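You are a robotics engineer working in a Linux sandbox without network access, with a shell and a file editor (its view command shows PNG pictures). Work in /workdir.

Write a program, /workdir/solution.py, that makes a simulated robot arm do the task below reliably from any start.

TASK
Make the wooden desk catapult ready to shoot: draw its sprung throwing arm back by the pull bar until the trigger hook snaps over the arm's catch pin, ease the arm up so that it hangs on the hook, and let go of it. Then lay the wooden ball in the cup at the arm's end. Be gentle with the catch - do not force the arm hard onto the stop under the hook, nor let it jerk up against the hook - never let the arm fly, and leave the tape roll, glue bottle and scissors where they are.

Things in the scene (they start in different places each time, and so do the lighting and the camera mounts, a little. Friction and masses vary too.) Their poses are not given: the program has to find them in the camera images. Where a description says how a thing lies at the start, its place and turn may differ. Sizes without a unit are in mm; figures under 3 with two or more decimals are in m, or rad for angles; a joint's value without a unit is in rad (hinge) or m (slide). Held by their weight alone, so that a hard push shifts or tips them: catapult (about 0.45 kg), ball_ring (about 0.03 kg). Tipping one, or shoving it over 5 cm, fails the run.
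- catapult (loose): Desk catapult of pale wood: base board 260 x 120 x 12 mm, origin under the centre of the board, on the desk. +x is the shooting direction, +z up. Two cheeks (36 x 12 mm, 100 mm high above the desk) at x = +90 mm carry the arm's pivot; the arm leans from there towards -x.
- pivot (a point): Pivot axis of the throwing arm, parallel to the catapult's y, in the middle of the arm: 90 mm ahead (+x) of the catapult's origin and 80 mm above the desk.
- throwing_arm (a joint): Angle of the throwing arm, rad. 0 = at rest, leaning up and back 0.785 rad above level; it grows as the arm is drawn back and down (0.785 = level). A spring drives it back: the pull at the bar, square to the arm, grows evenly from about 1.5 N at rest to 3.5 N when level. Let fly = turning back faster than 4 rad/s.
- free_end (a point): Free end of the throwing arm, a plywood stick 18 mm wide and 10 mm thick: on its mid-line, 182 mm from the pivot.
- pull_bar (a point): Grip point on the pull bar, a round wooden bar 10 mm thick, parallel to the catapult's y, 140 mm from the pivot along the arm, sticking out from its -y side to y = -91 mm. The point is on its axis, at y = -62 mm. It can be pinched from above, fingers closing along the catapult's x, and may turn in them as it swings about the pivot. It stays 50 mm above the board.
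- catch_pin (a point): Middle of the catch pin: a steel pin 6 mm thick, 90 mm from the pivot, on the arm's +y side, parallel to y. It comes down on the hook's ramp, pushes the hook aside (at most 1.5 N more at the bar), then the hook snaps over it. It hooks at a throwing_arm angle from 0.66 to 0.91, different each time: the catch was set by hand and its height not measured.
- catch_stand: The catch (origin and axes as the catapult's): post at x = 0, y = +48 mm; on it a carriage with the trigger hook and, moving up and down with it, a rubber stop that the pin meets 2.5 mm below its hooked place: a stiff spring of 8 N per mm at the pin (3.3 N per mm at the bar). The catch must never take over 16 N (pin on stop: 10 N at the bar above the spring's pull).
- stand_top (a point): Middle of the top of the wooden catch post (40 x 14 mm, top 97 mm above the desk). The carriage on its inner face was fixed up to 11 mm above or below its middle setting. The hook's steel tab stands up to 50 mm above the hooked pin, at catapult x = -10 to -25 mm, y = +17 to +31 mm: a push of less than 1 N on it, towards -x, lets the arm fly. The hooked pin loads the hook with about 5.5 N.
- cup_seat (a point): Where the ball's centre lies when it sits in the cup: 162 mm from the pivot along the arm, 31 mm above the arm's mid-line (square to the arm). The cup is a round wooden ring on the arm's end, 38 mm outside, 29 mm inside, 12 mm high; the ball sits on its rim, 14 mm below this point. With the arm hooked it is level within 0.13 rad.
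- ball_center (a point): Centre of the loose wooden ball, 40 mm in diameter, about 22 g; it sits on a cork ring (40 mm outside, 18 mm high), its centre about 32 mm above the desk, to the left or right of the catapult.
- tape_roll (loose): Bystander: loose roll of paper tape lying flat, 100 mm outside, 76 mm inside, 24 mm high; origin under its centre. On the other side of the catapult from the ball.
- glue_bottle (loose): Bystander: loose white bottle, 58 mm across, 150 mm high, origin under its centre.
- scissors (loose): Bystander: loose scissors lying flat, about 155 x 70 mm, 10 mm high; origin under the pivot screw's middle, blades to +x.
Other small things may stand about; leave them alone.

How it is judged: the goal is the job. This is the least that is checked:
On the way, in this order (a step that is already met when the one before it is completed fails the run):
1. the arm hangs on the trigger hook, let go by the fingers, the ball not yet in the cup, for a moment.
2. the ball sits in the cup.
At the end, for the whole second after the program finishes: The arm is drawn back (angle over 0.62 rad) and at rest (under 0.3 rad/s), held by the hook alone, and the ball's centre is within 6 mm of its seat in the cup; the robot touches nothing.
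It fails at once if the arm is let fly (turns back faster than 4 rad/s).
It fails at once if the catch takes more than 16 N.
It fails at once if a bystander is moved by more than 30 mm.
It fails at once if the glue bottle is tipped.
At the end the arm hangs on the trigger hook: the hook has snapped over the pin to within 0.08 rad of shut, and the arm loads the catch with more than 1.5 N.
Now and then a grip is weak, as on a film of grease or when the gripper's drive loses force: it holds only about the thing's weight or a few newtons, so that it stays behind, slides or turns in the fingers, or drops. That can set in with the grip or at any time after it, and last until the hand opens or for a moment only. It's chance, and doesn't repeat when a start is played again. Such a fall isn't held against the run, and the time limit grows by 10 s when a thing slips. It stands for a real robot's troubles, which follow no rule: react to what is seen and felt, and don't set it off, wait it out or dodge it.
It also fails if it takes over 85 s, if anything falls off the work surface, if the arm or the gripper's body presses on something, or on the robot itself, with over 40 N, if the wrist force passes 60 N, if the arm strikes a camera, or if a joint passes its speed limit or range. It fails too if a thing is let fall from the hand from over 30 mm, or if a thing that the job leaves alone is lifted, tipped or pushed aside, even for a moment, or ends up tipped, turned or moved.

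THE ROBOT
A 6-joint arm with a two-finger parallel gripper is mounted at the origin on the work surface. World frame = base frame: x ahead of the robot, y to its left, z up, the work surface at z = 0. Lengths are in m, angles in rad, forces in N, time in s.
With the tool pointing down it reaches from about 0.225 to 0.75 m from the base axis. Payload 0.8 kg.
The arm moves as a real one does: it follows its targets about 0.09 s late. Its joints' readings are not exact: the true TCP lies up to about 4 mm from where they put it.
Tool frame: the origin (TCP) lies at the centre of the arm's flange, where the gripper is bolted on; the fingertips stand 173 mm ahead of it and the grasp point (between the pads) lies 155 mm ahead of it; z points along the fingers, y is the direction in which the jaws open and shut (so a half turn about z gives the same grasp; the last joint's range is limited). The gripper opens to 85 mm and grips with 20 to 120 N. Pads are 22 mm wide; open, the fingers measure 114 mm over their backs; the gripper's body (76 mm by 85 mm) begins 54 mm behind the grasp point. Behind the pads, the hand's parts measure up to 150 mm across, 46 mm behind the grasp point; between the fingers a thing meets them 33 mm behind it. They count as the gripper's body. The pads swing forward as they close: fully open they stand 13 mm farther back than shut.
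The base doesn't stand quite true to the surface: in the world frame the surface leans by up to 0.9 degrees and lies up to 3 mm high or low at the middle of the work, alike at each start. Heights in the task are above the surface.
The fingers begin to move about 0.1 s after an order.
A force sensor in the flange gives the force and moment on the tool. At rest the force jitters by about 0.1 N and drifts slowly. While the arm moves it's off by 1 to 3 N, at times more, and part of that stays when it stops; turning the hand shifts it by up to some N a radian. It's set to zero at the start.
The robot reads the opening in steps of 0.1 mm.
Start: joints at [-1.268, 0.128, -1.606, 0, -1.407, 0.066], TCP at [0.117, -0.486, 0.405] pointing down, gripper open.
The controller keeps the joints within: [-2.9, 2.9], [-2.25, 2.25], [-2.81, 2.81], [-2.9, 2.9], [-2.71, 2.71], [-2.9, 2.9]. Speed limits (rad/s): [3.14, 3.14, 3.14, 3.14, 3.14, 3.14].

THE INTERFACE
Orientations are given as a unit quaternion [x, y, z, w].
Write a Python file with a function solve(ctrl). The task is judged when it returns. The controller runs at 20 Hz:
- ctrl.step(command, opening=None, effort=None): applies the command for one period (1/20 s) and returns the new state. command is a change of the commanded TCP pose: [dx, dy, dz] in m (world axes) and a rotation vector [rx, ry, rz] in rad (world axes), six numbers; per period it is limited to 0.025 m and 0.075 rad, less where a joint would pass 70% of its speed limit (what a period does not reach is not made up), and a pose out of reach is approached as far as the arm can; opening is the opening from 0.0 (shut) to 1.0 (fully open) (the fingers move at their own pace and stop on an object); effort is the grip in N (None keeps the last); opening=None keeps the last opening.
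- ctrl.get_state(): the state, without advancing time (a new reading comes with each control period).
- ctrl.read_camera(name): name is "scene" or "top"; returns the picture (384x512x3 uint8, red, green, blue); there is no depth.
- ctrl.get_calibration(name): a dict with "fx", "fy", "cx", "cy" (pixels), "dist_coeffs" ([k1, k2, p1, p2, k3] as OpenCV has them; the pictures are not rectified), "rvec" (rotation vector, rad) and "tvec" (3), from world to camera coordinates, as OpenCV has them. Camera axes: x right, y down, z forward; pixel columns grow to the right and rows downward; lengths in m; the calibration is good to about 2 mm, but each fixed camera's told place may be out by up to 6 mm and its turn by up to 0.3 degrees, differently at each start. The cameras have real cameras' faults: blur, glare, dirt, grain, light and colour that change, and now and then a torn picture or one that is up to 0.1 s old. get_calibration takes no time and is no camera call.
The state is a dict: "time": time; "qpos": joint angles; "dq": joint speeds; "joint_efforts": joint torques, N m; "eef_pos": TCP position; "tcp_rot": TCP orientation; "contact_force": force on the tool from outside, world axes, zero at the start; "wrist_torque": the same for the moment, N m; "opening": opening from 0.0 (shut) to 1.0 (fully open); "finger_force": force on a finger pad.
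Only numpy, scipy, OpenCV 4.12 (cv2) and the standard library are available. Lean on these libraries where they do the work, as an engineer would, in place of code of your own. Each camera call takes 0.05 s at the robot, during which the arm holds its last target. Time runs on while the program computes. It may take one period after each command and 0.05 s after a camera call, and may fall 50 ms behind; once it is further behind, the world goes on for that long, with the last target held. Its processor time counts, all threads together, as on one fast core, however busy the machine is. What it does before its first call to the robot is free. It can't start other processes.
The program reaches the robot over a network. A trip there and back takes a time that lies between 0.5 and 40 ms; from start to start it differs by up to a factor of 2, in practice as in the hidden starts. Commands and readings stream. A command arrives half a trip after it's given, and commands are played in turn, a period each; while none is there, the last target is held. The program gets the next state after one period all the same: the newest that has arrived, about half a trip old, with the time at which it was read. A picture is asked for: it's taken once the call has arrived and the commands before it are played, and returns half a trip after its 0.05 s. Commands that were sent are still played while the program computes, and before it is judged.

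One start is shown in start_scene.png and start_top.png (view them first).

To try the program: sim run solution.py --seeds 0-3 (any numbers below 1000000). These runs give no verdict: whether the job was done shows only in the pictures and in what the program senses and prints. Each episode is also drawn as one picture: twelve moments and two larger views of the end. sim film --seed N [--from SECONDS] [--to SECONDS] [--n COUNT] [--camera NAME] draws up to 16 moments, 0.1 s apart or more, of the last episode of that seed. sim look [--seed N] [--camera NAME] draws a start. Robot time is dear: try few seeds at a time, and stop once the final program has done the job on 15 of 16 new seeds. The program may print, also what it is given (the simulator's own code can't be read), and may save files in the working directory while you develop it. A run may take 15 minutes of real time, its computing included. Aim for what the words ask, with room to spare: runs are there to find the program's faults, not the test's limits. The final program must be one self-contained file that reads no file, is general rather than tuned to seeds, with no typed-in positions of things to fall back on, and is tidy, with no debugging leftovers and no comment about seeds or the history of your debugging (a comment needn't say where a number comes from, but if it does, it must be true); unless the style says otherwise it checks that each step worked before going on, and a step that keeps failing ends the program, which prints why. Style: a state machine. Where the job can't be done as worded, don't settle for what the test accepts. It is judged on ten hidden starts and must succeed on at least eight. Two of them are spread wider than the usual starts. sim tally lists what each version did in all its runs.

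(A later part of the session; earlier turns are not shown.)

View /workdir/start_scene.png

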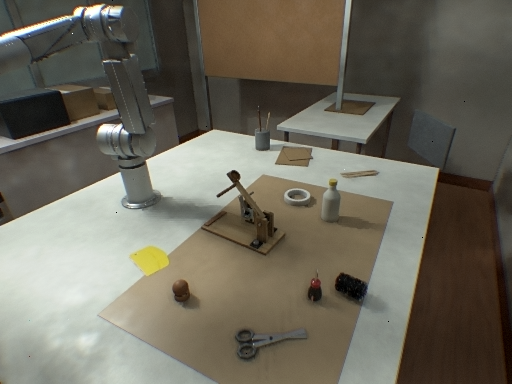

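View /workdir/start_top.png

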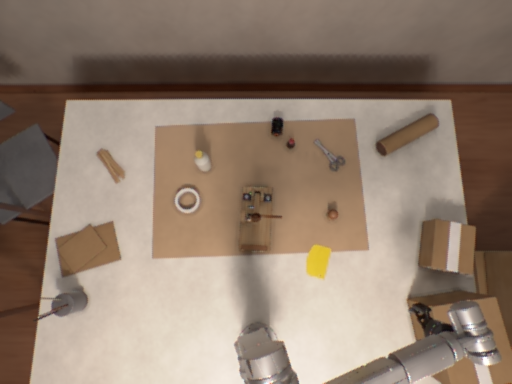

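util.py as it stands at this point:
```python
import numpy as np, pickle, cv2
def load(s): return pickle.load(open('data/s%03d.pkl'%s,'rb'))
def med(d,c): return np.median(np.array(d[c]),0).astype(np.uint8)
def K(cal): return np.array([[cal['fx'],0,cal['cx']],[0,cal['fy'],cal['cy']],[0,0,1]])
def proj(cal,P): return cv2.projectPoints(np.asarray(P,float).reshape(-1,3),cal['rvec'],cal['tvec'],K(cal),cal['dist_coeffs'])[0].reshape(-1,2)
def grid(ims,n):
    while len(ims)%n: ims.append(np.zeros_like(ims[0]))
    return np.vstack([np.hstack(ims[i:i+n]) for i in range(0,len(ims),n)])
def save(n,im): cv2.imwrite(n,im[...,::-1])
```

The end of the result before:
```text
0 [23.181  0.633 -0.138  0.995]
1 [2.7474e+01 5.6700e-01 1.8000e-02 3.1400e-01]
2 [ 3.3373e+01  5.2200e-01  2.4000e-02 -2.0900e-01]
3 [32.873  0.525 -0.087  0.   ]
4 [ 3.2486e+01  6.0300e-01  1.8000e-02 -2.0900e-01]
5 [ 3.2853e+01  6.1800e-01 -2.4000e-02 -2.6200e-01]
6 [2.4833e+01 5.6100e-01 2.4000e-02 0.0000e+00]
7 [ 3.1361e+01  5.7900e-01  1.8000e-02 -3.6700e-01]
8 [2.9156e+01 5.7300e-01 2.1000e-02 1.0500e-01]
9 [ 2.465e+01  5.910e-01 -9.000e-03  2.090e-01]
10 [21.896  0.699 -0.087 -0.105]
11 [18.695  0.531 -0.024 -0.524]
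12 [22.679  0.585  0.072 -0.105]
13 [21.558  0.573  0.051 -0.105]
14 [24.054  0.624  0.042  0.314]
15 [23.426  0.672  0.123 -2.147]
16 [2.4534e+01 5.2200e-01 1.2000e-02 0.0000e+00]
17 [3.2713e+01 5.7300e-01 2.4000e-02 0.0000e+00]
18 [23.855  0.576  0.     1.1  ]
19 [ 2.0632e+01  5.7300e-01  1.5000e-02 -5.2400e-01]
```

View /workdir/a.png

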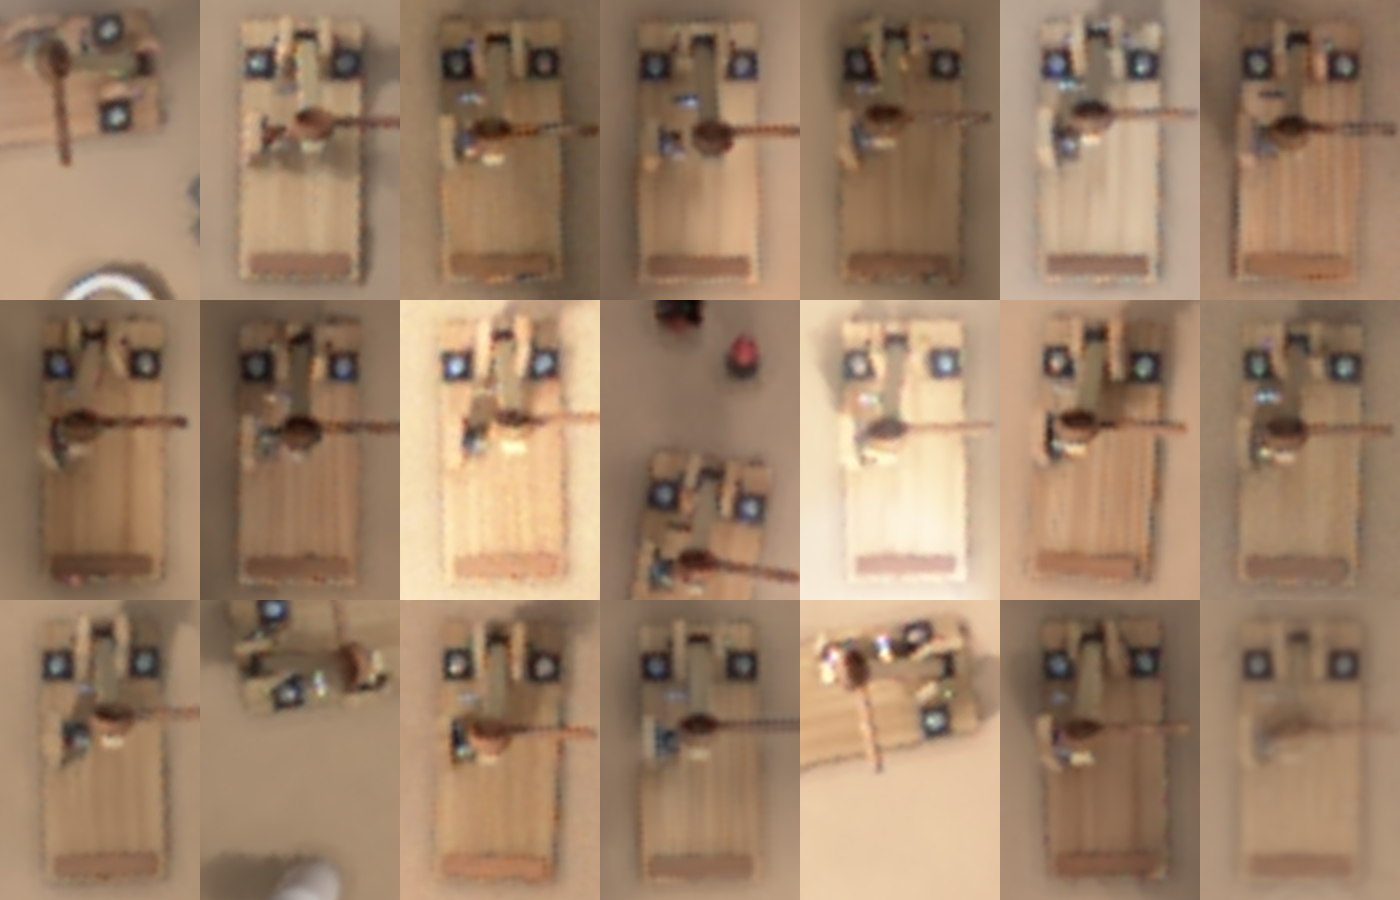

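```bash
cd /workdir; cat > vis.py <<'E'
import itertools

import cv2
import numpy as np
from scipy.ndimage import maximum_filter
from scipy.optimize import minimize
from scipy.spatial.transform import Rotation

X, Y, Z = np.eye(3)

PIVOT = np.array([0.090, 0.0, 0.080])
REST_LEAN = 0.785
BAR_RADIUS = 0.140
BAR_GRIP_Y = -0.064
BALL_RADIUS = 0.020


def unit(v):
    return v / np.linalg.norm(v, axis=-1, keepdims=True)


def yaw_matrix(yaw):
    c, s = np.cos(yaw), np.sin(yaw)
    return np.array([[c, -s, 0.0], [s, c, 0.0], [0.0, 0.0, 1.0]])


def arm_axes(angle):
    """Columns: along the throwing arm, across it, and square to it (the way the spring drives)."""
    c, s = np.cos(REST_LEAN - angle), np.sin(REST_LEAN - angle)
    return np.array([[-c, 0.0, s], [0.0, 1.0, 0.0], [s, 0.0, c]])


def on_arm(angle, along, across=0.0, above=0.0):
    return PIVOT + arm_axes(angle) @ [along, across, above]


class Pose:
    """Place and heading of the catapult."""

    def __init__(self, origin, yaw):
        self.origin, self.yaw, self.axes = np.array(origin, float), yaw, yaw_matrix(yaw)

    def to_world(self, p):
        return self.origin + p @ self.axes.T

    def to_local(self, p):
        return (p - self.origin) @ self.axes


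class Camera:
    def __init__(self, cal):
        self.axes = Rotation.from_rotvec(np.array(cal["rvec"])).as_matrix()
        self.centre = -self.axes.T @ np.array(cal["tvec"])
        self.focal = np.array([cal["fx"], cal["fy"]])
        self.middle = np.array([cal["cx"], cal["cy"]])
        self.lens = np.array(cal["dist_coeffs"], float)

    def project(self, points):
        p = (points - self.centre) @ self.axes.T
        x, y = p[..., 0] / p[..., 2], p[..., 1] / p[..., 2]
        k1, k2, p1, p2, k3 = self.lens
        r2 = x * x + y * y
        radial = 1 + r2 * (k1 + r2 * (k2 + r2 * k3))
        u = x * radial + 2 * p1 * x * y + p2 * (r2 + 2 * x * x)
        v = y * radial + 2 * p2 * x * y + p1 * (r2 + 2 * y * y)
        return np.stack([u, v], -1) * self.focal + self.middle


def sample(image, pixels):
    grid = pixels.astype(np.float32).reshape(-1, pixels.shape[-2], 2)
    values = cv2.remap(image, grid, None, cv2.INTER_CUBIC, borderMode=cv2.BORDER_REPLICATE)
    return values.reshape(pixels.shape[:-1] + image.shape[2:])


def blur(image, sigma):
    return cv2.GaussianBlur(image, (0, 0), sigma)


class View:
    def __init__(self, camera, frames):
        self.camera = camera
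        self.rgb = np.median(frames, axis=0).astype(np.float32) + 4.0
        self.grey = self.rgb.mean(axis=2)
        smooth = blur(self.rgb, 0.6)
        level = blur(self.rgb, 3.0)
        self.dx = cv2.Sobel(smooth, -1, 1, 0, ksize=1, scale=0.5) / level
        self.dy = cv2.Sobel(smooth, -1, 0, 1, ksize=1, scale=0.5) / level


class Box:
    def __init__(self, centre, size, axes=np.eye(3), weight=1.0):
        self.centre, self.half, self.axes, self.weight = np.array(centre), np.array(size) / 2, axes, weight

    def edges(self, eye):
        """Edges of the faces turned to the eye."""
        eye = (eye - self.centre) @ self.axes
        for k, a, b in itertools.product(range(3), (-1, 1), (-1, 1)):
            i, j = (k + 1) % 3, (k + 2) % 3
            if a * eye[i] > self.half[i] or b * eye[j] > self.half[j]:
                ends = np.zeros((2, 3))
                ends[:, i], ends[:, j], ends[:, k] = a, b, (-1, 1)
                yield self.centre + (ends * self.half) @ self.axes.T

    def hides(self, points, eye):
        start, step = (points - self.centre) @ self.axes, (eye - points) @ self.axes + 1e-12
        half = self.half - 2e-4
        t = np.stack([(-half - start) / step, (half - start) / step])
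        return np.maximum(t.min(0).max(-1), 0) < t.max(0).min(-1)


def circle(centre, u, v, radius, pieces=10):
    a = np.linspace(0, 2 * np.pi, pieces + 1)[:, None]
    ring = centre + radius * (np.cos(a) * u + np.sin(a) * v) / np.sqrt(np.cos(np.pi / pieces))
    return np.stack([ring[:-1], ring[1:]], 1)


class Outline:
    """Visible edges of a model as short pieces; scores how well a picture's contrast follows them."""

    def __init__(self, edges, solids, eye):
        points, tangents, pieces, weights = [], [], [], []
        for (a, b), weight in edges:
            length = np.linalg.norm(b - a)
            n = max(1, round(length / 0.025))
            for i in range(n):
                p = a + (b - a) * (i + np.linspace(0.1, 0.9, 5))[:, None] / n
                if not any(s.hides(p, eye).sum() > 1 for s in solids):
                    points.append(p)
                    tangents.append((b - a) / length)
                    weights.append(weight * length / n)
        self.points, self.tangents, self.weights = np.array(points), np.array(tangents), np.array(weights)

    def score(self, view, origin, axes):
        pixels = view.camera.project(origin + self.points @ axes.T)
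        along = pixels[:, -1] - pixels[:, 0]
        across = unit(along)
        slope = sample(view.dx, pixels).mean(1) * across[:, 1:] - sample(view.dy, pixels).mean(1) * across[:, :1]
        strength = np.sqrt((slope ** 2).mean(1) + 1e-4) ** 0.5
        return strength @ self.weights / self.weights.sum()


def catapult_outline(eye, angle):
    arm = arm_axes(angle)
    boxes = [Box((0, 0, 0.006), (0.260, 0.120, 0.012), weight=0.5),
             Box((-0.115, 0, 0.014), (0.018, 0.100, 0.004)),
             Box((0, 0.048, 0.0545), (0.040, 0.014, 0.085), weight=0.5),
             Box(on_arm(angle, 0.091), (0.182, 0.018, 0.010), arm)]
    for side in (-1, 1):
        boxes.append(Box((0.090, side * 0.018, 0.056), (0.036, 0.012, 0.088)))
        boxes.append(Box((0.085, side * 0.042, 0.0135), (0.026, 0.026, 0.003), weight=2.0))
    edges = [(e, b.weight) for b in boxes for e in b.edges(eye)]
    bar = np.array([on_arm(angle, BAR_RADIUS, -0.012), on_arm(angle, BAR_RADIUS, -0.091)])
    rim = 0.005 * unit(np.cross(Y, eye - bar[0]))
    edges += [(bar + rim, 2.0), (bar - rim, 2.0), (np.array([bar[1] - rim, bar[1] + rim]), 2.0)]
    edges += [(e, 1.5) for e in circle(on_arm(angle, 0.162, 0, 0.017), arm[:, 0], Y, 0.019)]
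    cup = Box(on_arm(angle, 0.162, 0, 0.011), (0.030, 0.030, 0.012), arm)
    catch = Box((-0.003, 0.030, 0.075), (0.040, 0.020, 0.070))
    return Outline(edges, boxes + [cup, catch], eye)


CELL = 0.003
MAP_X, MAP_Y = np.arange(0.10, 0.90, CELL), np.arange(-0.50, 0.50, CELL)


def plan_view(camera, image, height):
    x, y = np.meshgrid(MAP_X, MAP_Y, indexing="ij")
    return sample(image, camera.project(np.stack([x, y, np.full_like(x, height)], -1)))


def catapult_candidates(top, count=5):
    """Likely poses, from the dark parts seen from above: two screwed brackets, the cleat and the pull bar."""
    contrast = np.log(top.grey)
    contrast = np.clip(contrast - blur(contrast, 4), -0.4, 0.4)
    bar = on_arm(0, BAR_RADIUS, -0.058)
    low, high = plan_view(top.camera, contrast, 0.015), plan_view(top.camera, contrast, bar[2])
    x, y = np.meshgrid(*[np.arange(-20, 21) * CELL] * 2, indexing="ij")

    def match(plan, shape, yaw):
        shape = blur(shape.astype(np.float32), 1.0)
        kernel = blur(shape, 2.5) - shape
        return cv2.filter2D(plan, -1, kernel / np.abs(kernel).sum())

    def moved(score, offset, yaw):
        d = yaw_matrix(yaw) @ offset / CELL
        return cv2.warpAffine(score, np.array([[1, 0, -d[1]], [0, 1, -d[0]]]), score.shape[::-1])

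    r = np.hypot(x, y)
    bracket = np.tanh(match(low, (r < 0.015) & (r > 0.005), 0) / 0.10)
    yaws = np.radians(np.arange(-90, 91, 3))
    scores = []
    for yaw in yaws:
        u, v = x * np.cos(yaw) + y * np.sin(yaw), y * np.cos(yaw) - x * np.sin(yaw)
        cleat = np.tanh(match(low, (abs(u) < 0.009) & (abs(v) < 0.050), yaw) / 0.05)
        rod = np.tanh(match(high, (abs(u) < 0.005) & (abs(v) < 0.033), yaw) / 0.08)
        scores.append(moved(bracket, (0.085, 0.042, 0), yaw) + moved(bracket, (0.085, -0.042, 0), yaw)
                      + moved(cleat, (-0.115, 0, 0), yaw) + moved(maximum_filter(rod, 3), bar, yaw))
    scores = np.array(scores)
    found = []
    for _ in range(count):
        k, i, j = np.unravel_index(scores.argmax(), scores.shape)
        found.append((scores[k, i, j], Pose((MAP_X[i], MAP_Y[j], 0), yaws[k])))
        scores[max(k - 4, 0):k + 5, max(i - 6, 0):i + 7, max(j - 6, 0):j + 7] = -9
    return found


def climb(score, steps):
    """The nearest maximum of score(x) from x = 0."""
    n = len(steps)
    result = minimize(lambda x: -score(x * steps), np.zeros(n), method="Nelder-Mead",
                      options=dict(initial_simplex=np.vstack([np.zeros(n), np.eye(n)]), xatol=0.03, fatol=1.0))
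    return result.x * steps, -result.fun


def fit_in_view(view, pose, angle, reach):
    """Fits the catapult in one picture, turning it and moving it square to the line of sight."""
    outline = catapult_outline(pose.to_local(view.camera.centre), angle)
    sight = unit(pose.origin - view.camera.centre)
    side = unit(np.cross(sight, X))
    plane = np.array([side, np.cross(sight, side)])

    def score(x):
        return outline.score(view, pose.origin + x[:2] @ plane, yaw_matrix(pose.yaw + x[2]))

    shifts = np.arange(-reach, reach + 1e-6, 0.003)
    start = np.array(max(itertools.product(shifts, shifts, [0.0]), key=lambda x: score(np.array(x))))
    x, best = climb(lambda x: score(start + x), np.array([0.002, 0.002, 0.02]))
    x += start
    return Pose(pose.origin + x[:2] @ plane, pose.yaw + x[2]), best
E
cat > p2.py <<'E'
from util import *
from vis import *
import time
cv2.setNumThreads(1)
def draw(v,pose,angle,k=5,w=60):
    o=catapult_outline(pose.to_local(v.camera.centre),angle)
    c=v.camera.project(pose.to_world(np.array([0,0,.07]))).astype(int)-w
    im=cv2.resize(np.clip(v.rgb[c[1]:c[1]+2*w,c[0]:c[0]+2*w]*150/np.median(v.grey[c[1]:c[1]+2*w,c[0]:c[0]+2*w]),0,255).astype(np.uint8),None,fx=k,fy=k,interpolation=cv2.INTER_CUBIC)
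    for p in v.camera.project(pose.to_world(o.points)).reshape(-1,2):
        q=((p-c+.5)*k-.5).round().astype(int)
        if 0<=min(q) and max(q)<2*w*k: cv2.circle(im,tuple(q),0,(0,255,0),-1)
    return im
if __name__=='__main__':
  A=[];B=[];res=[]
  np.set_printoptions(precision=4,suppress=True)
  for s in range(20):
    d=load(s);t=time.time()
    top,sc=[View(Camera(d['cal_'+c]),d[c][:5]) for c in('top','scene')]
    cs=catapult_candidates(top);t1=time.time()
    p,a=fit_in_view(top,cs[0][1],0,.003)
    q,b=fit_in_view(sc,p,0,.021)
    print(s,np.array([c[0] for c in cs]),p.origin,q.origin-p.origin,'%.3f %.3f | %.3f %.3f  t %.2f %.2f'%(p.yaw,q.yaw-p.yaw,a,b,t1-t,time.time()-t1))
    A.append(draw(top,p,0,6,42));B.append(draw(sc,q,0,5,60));res.append((p,q))
  save('a.png',grid(A[:9],3));save('b.png',grid(B[3:12],3));pickle.dump(res,open('fits.pkl','wb'))
E
python3 p2.py
```

View /workdir/a.png

View /workdir/b.png

```text
0 [3.1448 2.5583 2.304  2.2144 2.1163] [ 0.6083 -0.0411 -0.0004] [-0.0067  0.0011  0.0049] -0.490 -0.002 | 0.281 0.379  t 2.03 0.50
1 [3.498  2.8417 2.3503 2.2259 2.1813] [ 0.5677  0.0183 -0.0001] [ 0.003  -0.0035 -0.0062] 0.311 -0.005 | 0.314 0.466  t 1.94 0.43
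2 [3.2899 2.5065 2.3189 2.2997 2.1745] [ 0.5227  0.0232 -0.0001] [-0.0056 -0.0015  0.0026] -0.203 -0.009 | 0.330 0.464  t 1.38 0.42
3 [3.7386 2.4812 2.4537 2.3767 2.3258] [ 0.5248 -0.0839 -0.0003] [0.     0.001  0.0009] 0.015 -0.017 | 0.325 0.452  t 1.47 0.39
4 [3.0984 2.3425 2.2834 2.2211 2.1781] [ 0.6039  0.0176 -0.    ] [0.0006 0.0025 0.0024] -0.220 -0.008 | 0.290 0.444  t 1.39 0.34
5 [3.6649 2.6604 2.4869 2.4488 2.3467] [ 0.6194 -0.0228  0.0001] [ 0.0001 -0.0009 -0.0011] -0.271 -0.004 | 0.346 0.458  t 1.41 0.34
6 [3.0622 2.4948 2.346  2.3122 2.27  ] [ 0.5618  0.0242 -0.0001] [0.0023 0.0027 0.0015] -0.027 0.001 | 0.312 0.376  t 1.36 0.33
7 [3.668  2.4711 2.3724 2.3136 2.2889] [ 0.5783  0.0147 -0.0004] [0.0026 0.0035 0.0024] -0.376 -0.001 | 0.322 0.451  t 1.70 0.43
8 [3.599  2.3988 2.3872 2.301  2.2827] [0.5712 0.0226 0.    ] [ 0.0064  0.0003 -0.0043] 0.094 -0.004 | 0.355 0.426  t 1.82 0.61
9 [2.954  2.245  2.1499 2.1233 2.0754] [ 0.591  -0.0094 -0.0003] [-0.0083 -0.0018  0.0033] 0.240 -0.002 | 0.294 0.435  t 1.99 0.44
10 [2.8732 2.2726 2.2374 2.2294 2.2146] [ 0.5654 -0.0663 -0.0005] [0.0034 0.0044 0.002 ] -0.267 -0.002 | 0.314 0.409  t 1.43 0.40
11 [3.1144 2.1397 2.125  1.8654 1.7393] [ 0.5308 -0.0274 -0.0002] [ 0.0005 -0.0017 -0.0021] -0.504 -0.009 | 0.278 0.494  t 1.48 0.46
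12 [2.936  2.446  2.2883 2.2634 2.1998] [0.5873 0.0758 0.0003] [ 0.0014 -0.0036 -0.0051] -0.140 -0.032 | 0.313 0.364  t 1.51 0.42
13 [3.1042 2.3845 2.3126 2.231  2.1363] [0.5717 0.0526 0.0002] [-0.0061 -0.0042 -0.0007] -0.120 -0.023 | 0.293 0.431  t 1.59 0.35
14 [2.8522 2.3956 2.0935 2.0809 2.0689] [0.6256 0.0414 0.0002] [-0.0013 -0.0011 -0.0005] 0.345 -0.003 | 0.308 0.444  t 1.40 0.34
15 [2.7395 2.4792 2.4611 2.1541 2.1415] [ 0.5577  0.0636 -0.0003] [-0.0016 -0.0022 -0.0016] -0.394 -0.023 | 0.276 0.433  t 1.71 0.39
16 [2.2863 2.2095 2.0391 2.0069 1.9762] [ 0.7446 -0.0468 -0.0001] [-0.0218 -0.0125 -0.004 ] -0.779 -0.036 | 0.217 0.180  t 1.47 0.36
17 [3.3018 2.4173 2.3007 2.2053 2.1751] [0.5724 0.0239 0.0003] [ 0.0064 -0.0004 -0.0047] 0.013 -0.001 | 0.306 0.412  t 1.40 0.36
18 [2.4316 2.113  2.0753 2.0253 1.9744] [0.5537 0.0763 0.0001] [ 0.0004 -0.0022 -0.0031] -0.279 -0.003 | 0.274 0.429  t 1.79 0.51
19 [2.512  2.4909 2.4444 2.2652 2.0385] [0.4484 0.3051 0.0017] [0.0002 0.0092 0.0148] 0.082 -0.081 | 0.206 0.254  t 1.48 0.38
```

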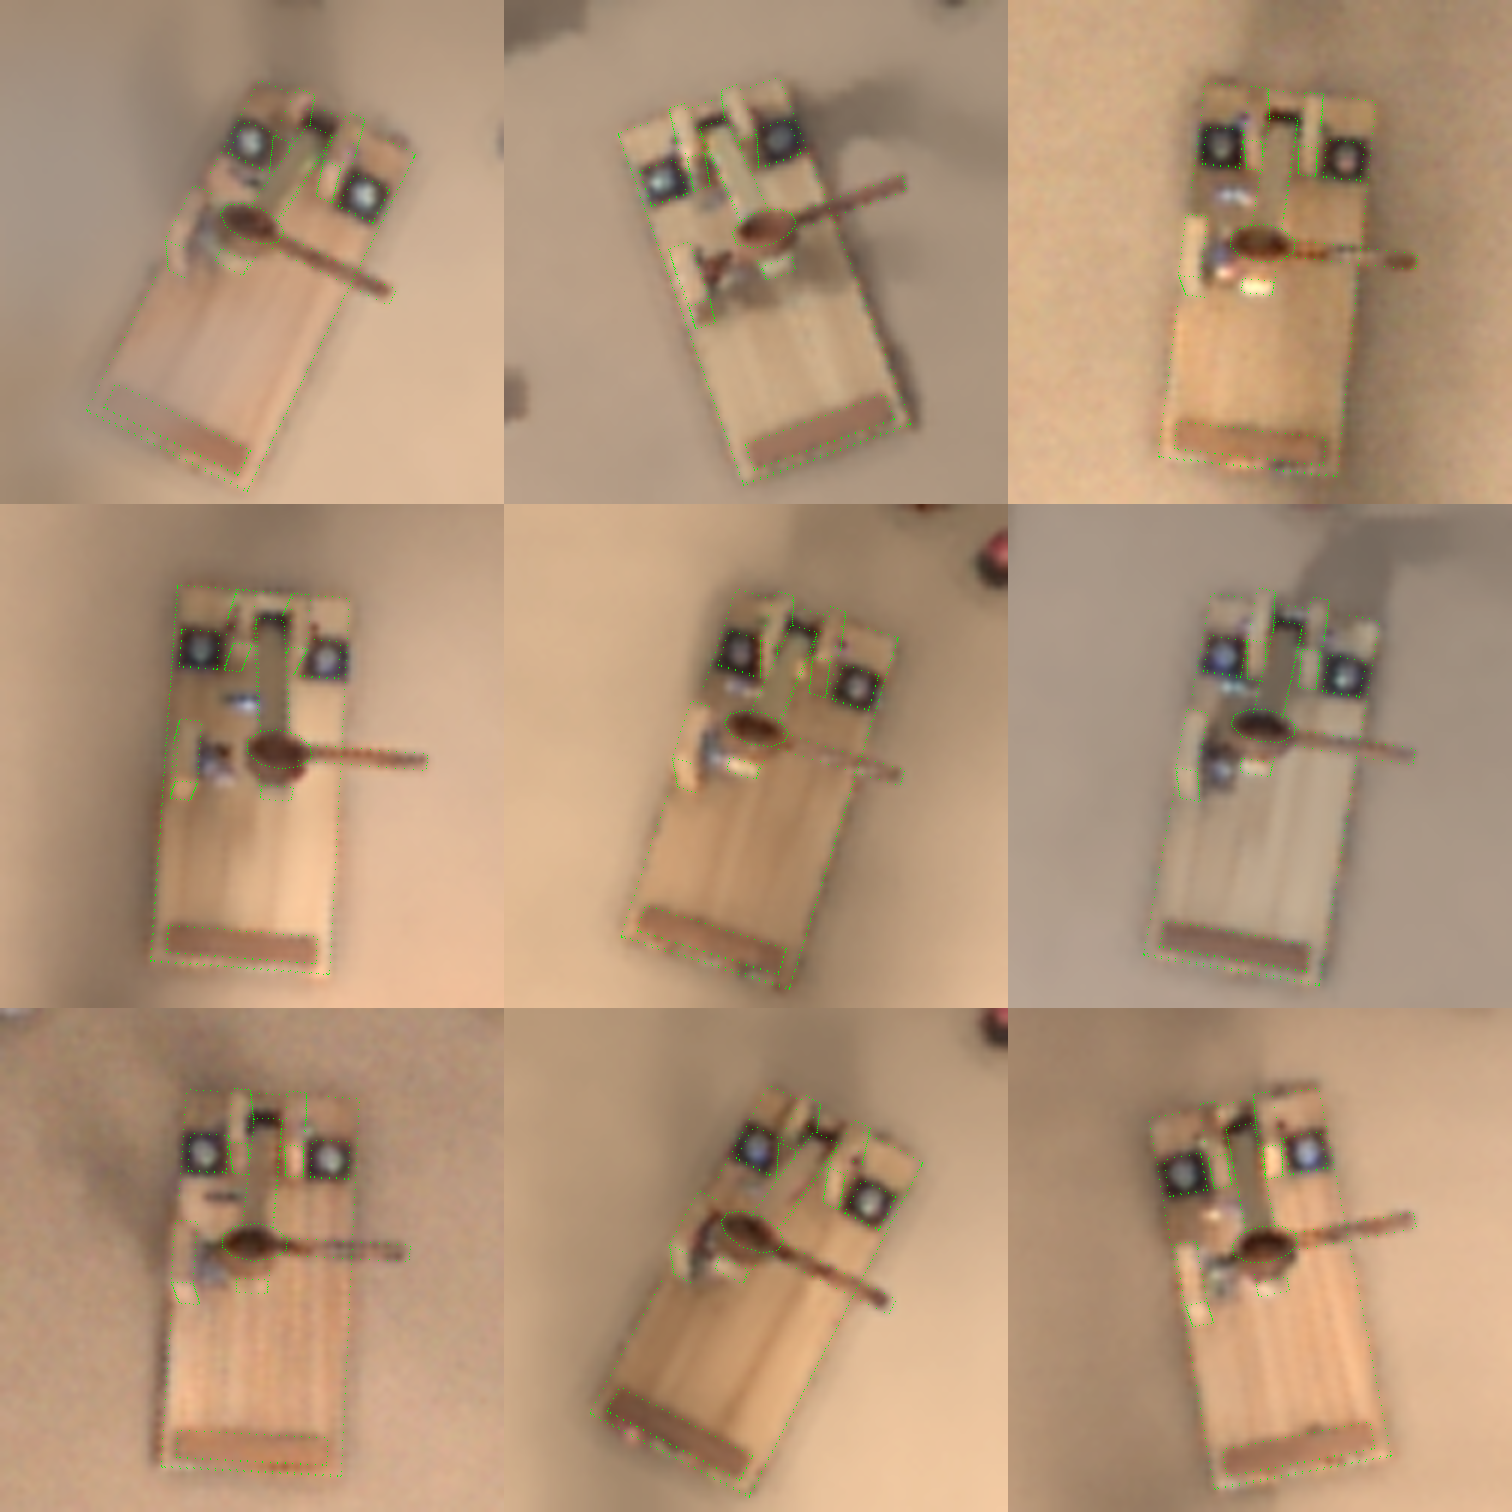

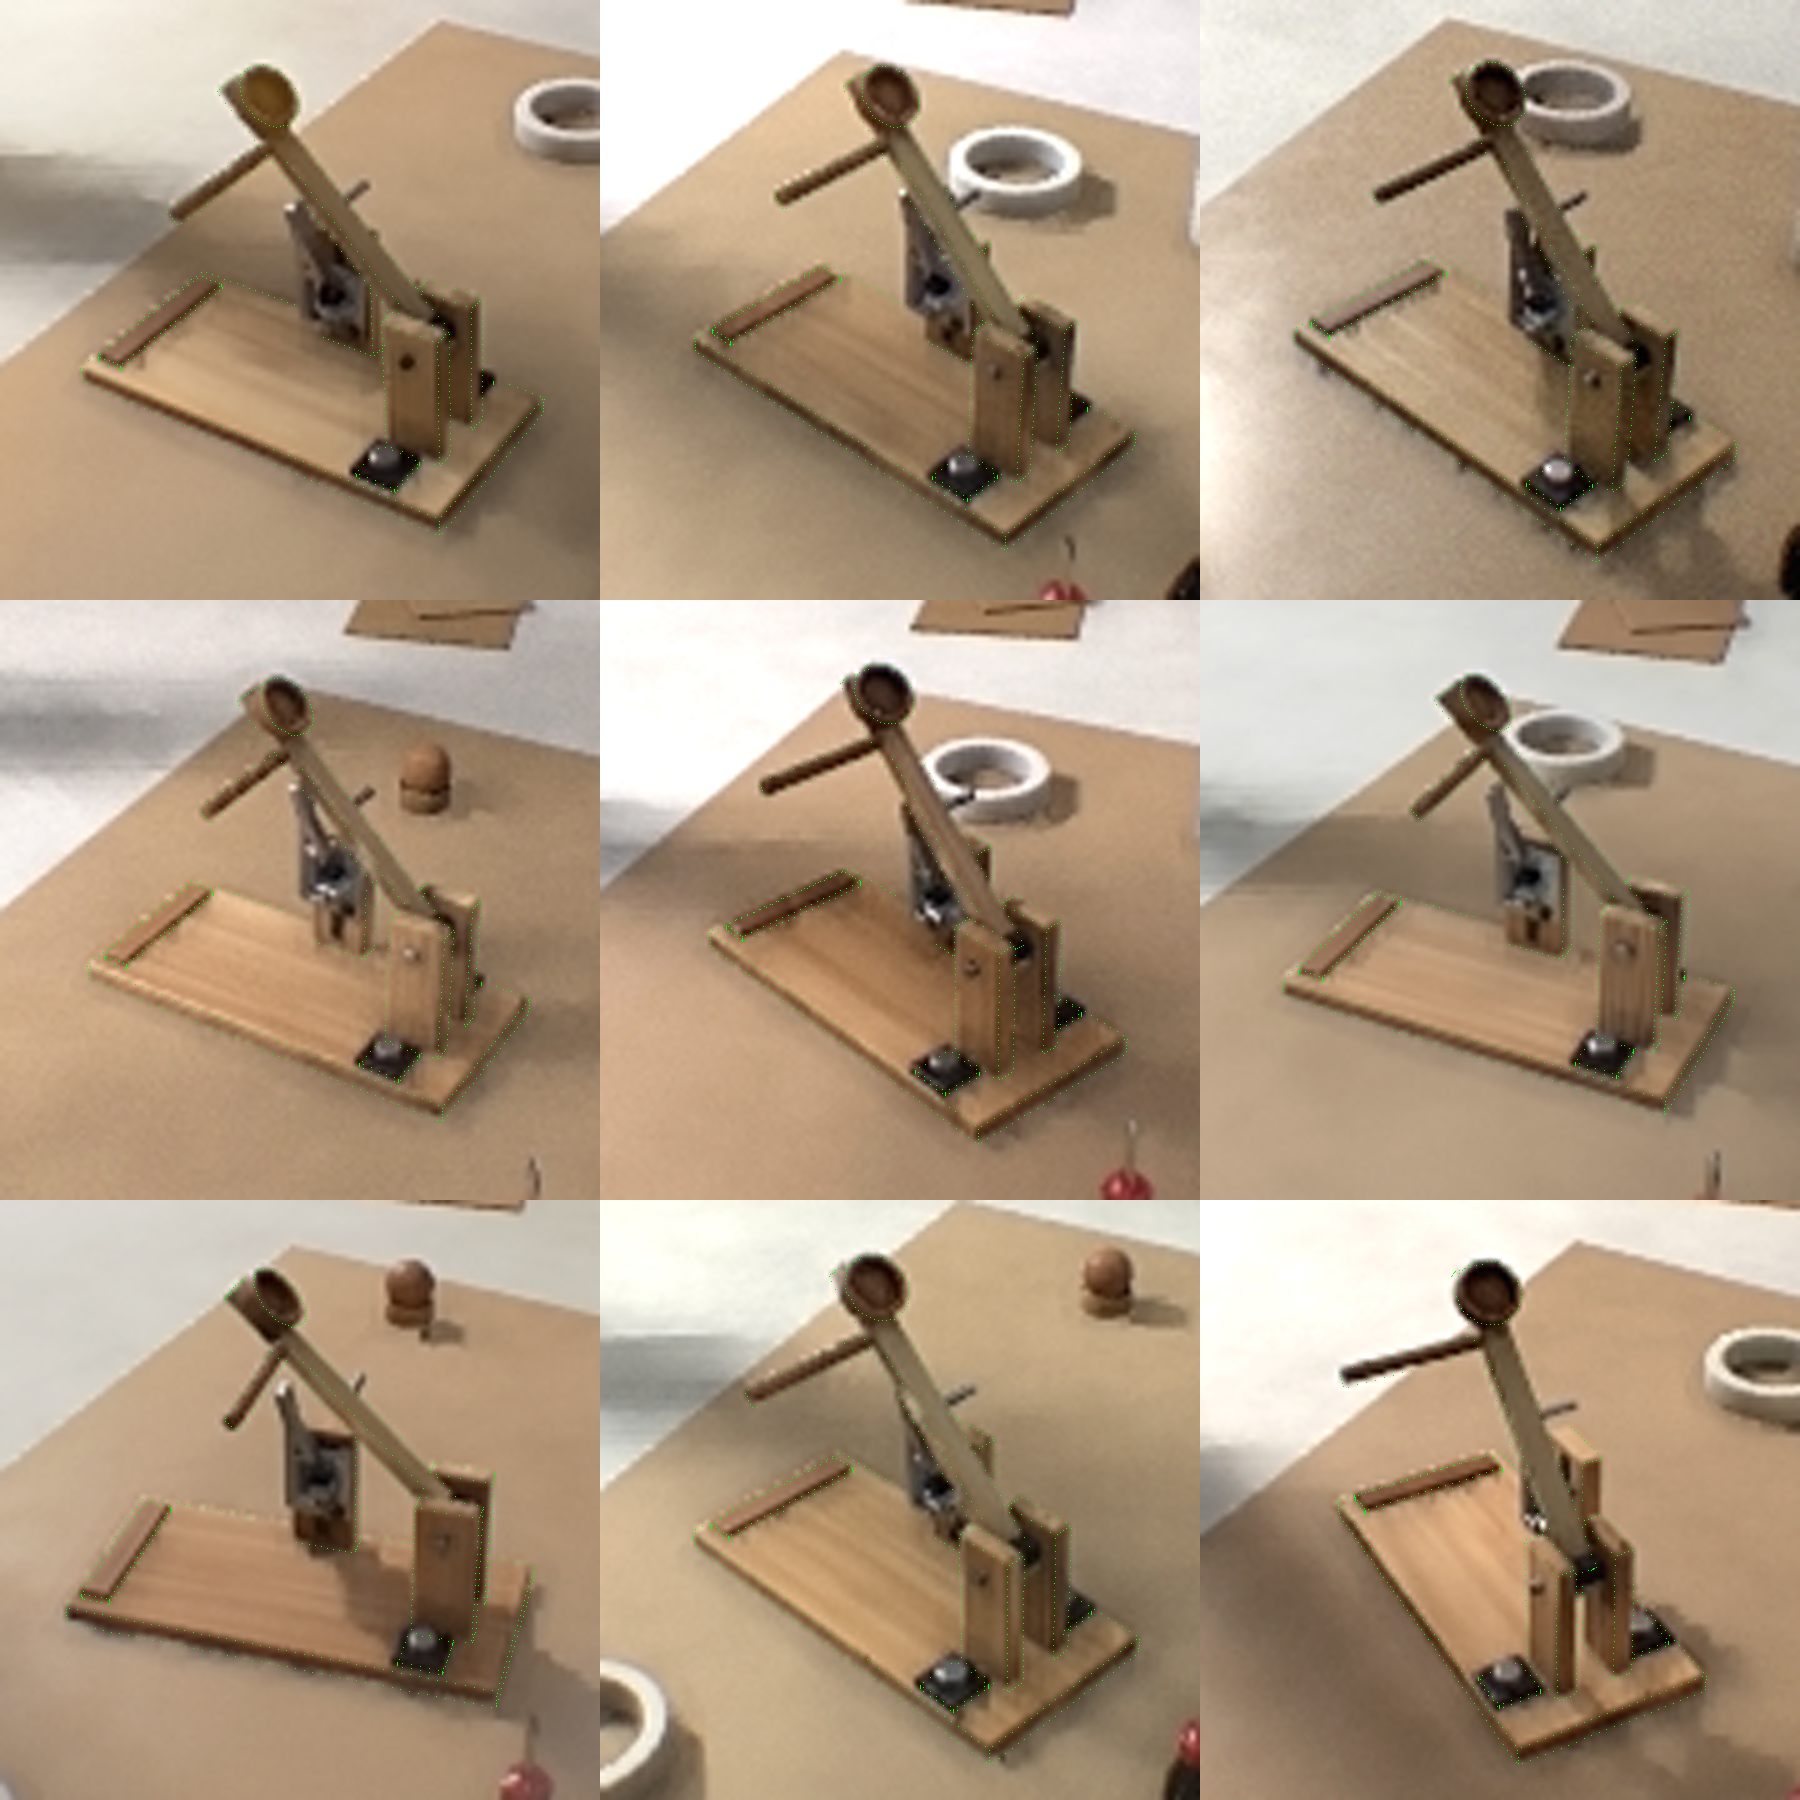

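```bash
cd /workdir; cat > exp_tail.py <<'E'

import pickle
DT=0.05
def tool(z,y):
    y=unit(y-z*(y@z)); return Rotation.from_matrix(np.column_stack([np.cross(y,z),y,z]))
class Robot:
    def __init__(s,ctrl):
        s.c=ctrl;s.st=ctrl.get_state();s.R=Rotation.from_quat(s.st['tcp_rot']);s.p=s.st['eef_pos']+s.R.apply(Z*.155);s.log=[];s.tag=''
    def step(s,p=None,R=None,o=None,e=None):
        p=s.p if p is None else p;R=s.R if R is None else R
        d=(p-R.apply(Z*.155))-(s.p-s.R.apply(Z*.155))
        s.st=s.c.step(np.r_[d,(R*s.R.inv()).as_rotvec()],o,e);s.p,s.R=p,R
        s.log.append(dict(s.st,cmd=p,tag=s.tag,at=s.at))
    @property
    def at(s): return s.st['eef_pos']+Rotation.from_quat(s.st['tcp_rot']).apply(Z*.155)
    def move(s,p,R=None,v=.25,o=None):
        R=s.R if R is None else R
        p0,R0=s.p,s.R;rv=(R*R0.inv()).as_rotvec()
        n=int(max(np.linalg.norm(p-p0)/v*1.57,np.linalg.norm(rv)/1.2*1.57,.3)/DT)+1
        for i in range(1,n+1):
            u=.5-.5*np.cos(np.pi*i/n);s.step(p0+(p-p0)*u,Rotation.from_rotvec(rv*u)*R0,o)
    def wait(s,t,o=None,e=None):
        for i in range(round(t/DT)): s.step(o=o,e=e)
def solve(ctrl):
    r=Robot(ctrl);pics=[]
    cams={c:Camera(ctrl.get_calibration(c)) for c in('top','scene')}
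    def look(n=3):
        f={c:[ctrl.read_camera(c) for i in range(n)] for c in cams};pics.append((f,r.st,r.tag))
        return f
    f=look(5);top,sc=[View(cams[c],f[c]) for c in cams]
    p,_=fit_in_view(top,catapult_candidates(top)[0][1],0,.003);q,_=fit_in_view(sc,p,0,.021)
    pose=Pose(np.r_[((p.origin+q.origin)/2)[:2],0],q.yaw);print(pose.origin,pose.yaw)
    bar=lambda a:pose.to_world(on_arm(a,.14,-.064))
    r.tag='cal'
    r.move(np.array([.42,-.2,.24]),tool(unit(Y-Z),-X),o=.0);r.wait(.4);look();print(r.at-r.p,r.st['qpos'])
    r.wait(1,o=1);look()
    Rb=tool(-Z,-pose.axes[:,0])
    r.move(bar(0)+.07*Z,Rb,o=.5);r.wait(.4);look();print(r.at-r.p,r.st['qpos'])
    r.tag='down';r.move(bar(0),v=.08);r.wait(.5);look()
    r.tag='close'
    for o in np.arange(.5,.05,-.01): r.step(o=o,e=20)
    r.wait(.6,o=0);look()
    r.tag='draw'
    for a in np.arange(0,.55,.0075): r.step(bar(a))
    r.tag='pause';r.wait(.5)
    r.tag='seek';T=lambda a:pose.axes@arm_axes(a)[:,2]
    h=[]
    while a<.97:
        a+=.005*DT/.14;r.step(bar(a));h.append(r.st['contact_force']@T(a))
        if len(h)>15 and h[-1]-np.median(h[-25:-8])>3.5:break
    print('stop',a);r.tag='hold';r.wait(.6)
    r.tag='up';a0=a
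    while a>a0-.045:
        a-=.003*DT/.14;r.step(bar(a))
    r.tag='hold2';r.wait(.6);r.tag='open'
    for o in np.arange(0.05,.4,.01): r.step(o=o)
    r.wait(.4);r.tag='leave';r.move(r.p+.12*Z,v=.1);r.wait(.3);look()
    pickle.dump(dict(log=r.log,pics=pics,pose=(pose.origin,pose.yaw),cal={c:ctrl.get_calibration(c) for c in cams}),open('data/e%d.pkl'%int(abs(ctrl.get_calibration('top')['tvec'][1])*1e6),'wb'))
    print(int(abs(ctrl.get_calibration('top')['tvec'][1])*1e6))
E
cat vis.py exp_tail.py > exp.py; sim run exp.py --seeds 3,5; ls pics data
```

```text
seed 3: ran (39.15 s, 0.49 s of it while the program computed)
  peaks (forces smoothed over 0.04 s; joint_speed as a share of its limit): {'wrist_N': 8.71, 'joint_speed': 0.29}
  printed:
    [ 0.52491866 -0.08369934  0.        ] -0.0019269722348077886
    [-9.89774591e-05 -5.67731596e-05  5.73219781e-05] [-0.71838318  0.40399769 -1.42701298  0.58524213 -1.84192327  0.85609884]
    [ 3.81664587e-07 -1.10188881e-05  2.67328607e-04] [-2.17780638e-01  2.27286021e-01 -1.49421213e+00  2.59111800e-04
     -1.41982956e+00  1.35528969e+00]
    stop 0.9635714285714271
    577325
seed 5: ran (39.72 s, 0.38 s of it while the program computed)
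  peaks (forces smoothed over 0.04 s; joint_speed as a share of its limit): {'wrist_N': 7.82, 'joint_speed': 0.34}
  printed:
    [ 0.61951468 -0.02328354  0.        ] -0.2734344622752373
    [-9.46117167e-05 -6.16643278e-05  5.54790912e-05] [-0.71838088  0.40399967 -1.42700486  0.58523195 -1.84190584  0.85612995]
    [-0.0001749   0.00012366  0.00011238] [-8.31868102e-02  4.01045394e-01 -1.27778034e+00  3.00199195e-04
     -1.46263512e+00  1.76122760e+00]
    stop 0.9707142857142842
    587020
seed 3 drawn, picture: /workdir/pics/film_22_3.png
seed 5 drawn, picture: /workdir/pics/film_22_5.png
2 run
data:
e577325.pkl
e587020.pkl
s000.pkl
s001.pkl
s002.pkl
s003.pkl
s004.pkl
s005.pkl
s006.pkl
s007.pkl
s008.pkl
s009.pkl
s010.pkl
s011.pkl
s012.pkl
s013.pkl
s014.pkl
s015.pkl
s016.pkl
s017.pkl
s018.pkl
s019.pkl

pics:
film_22_3.png
film_22_5.png
look_1.png
look_2.png
look_3.png
```

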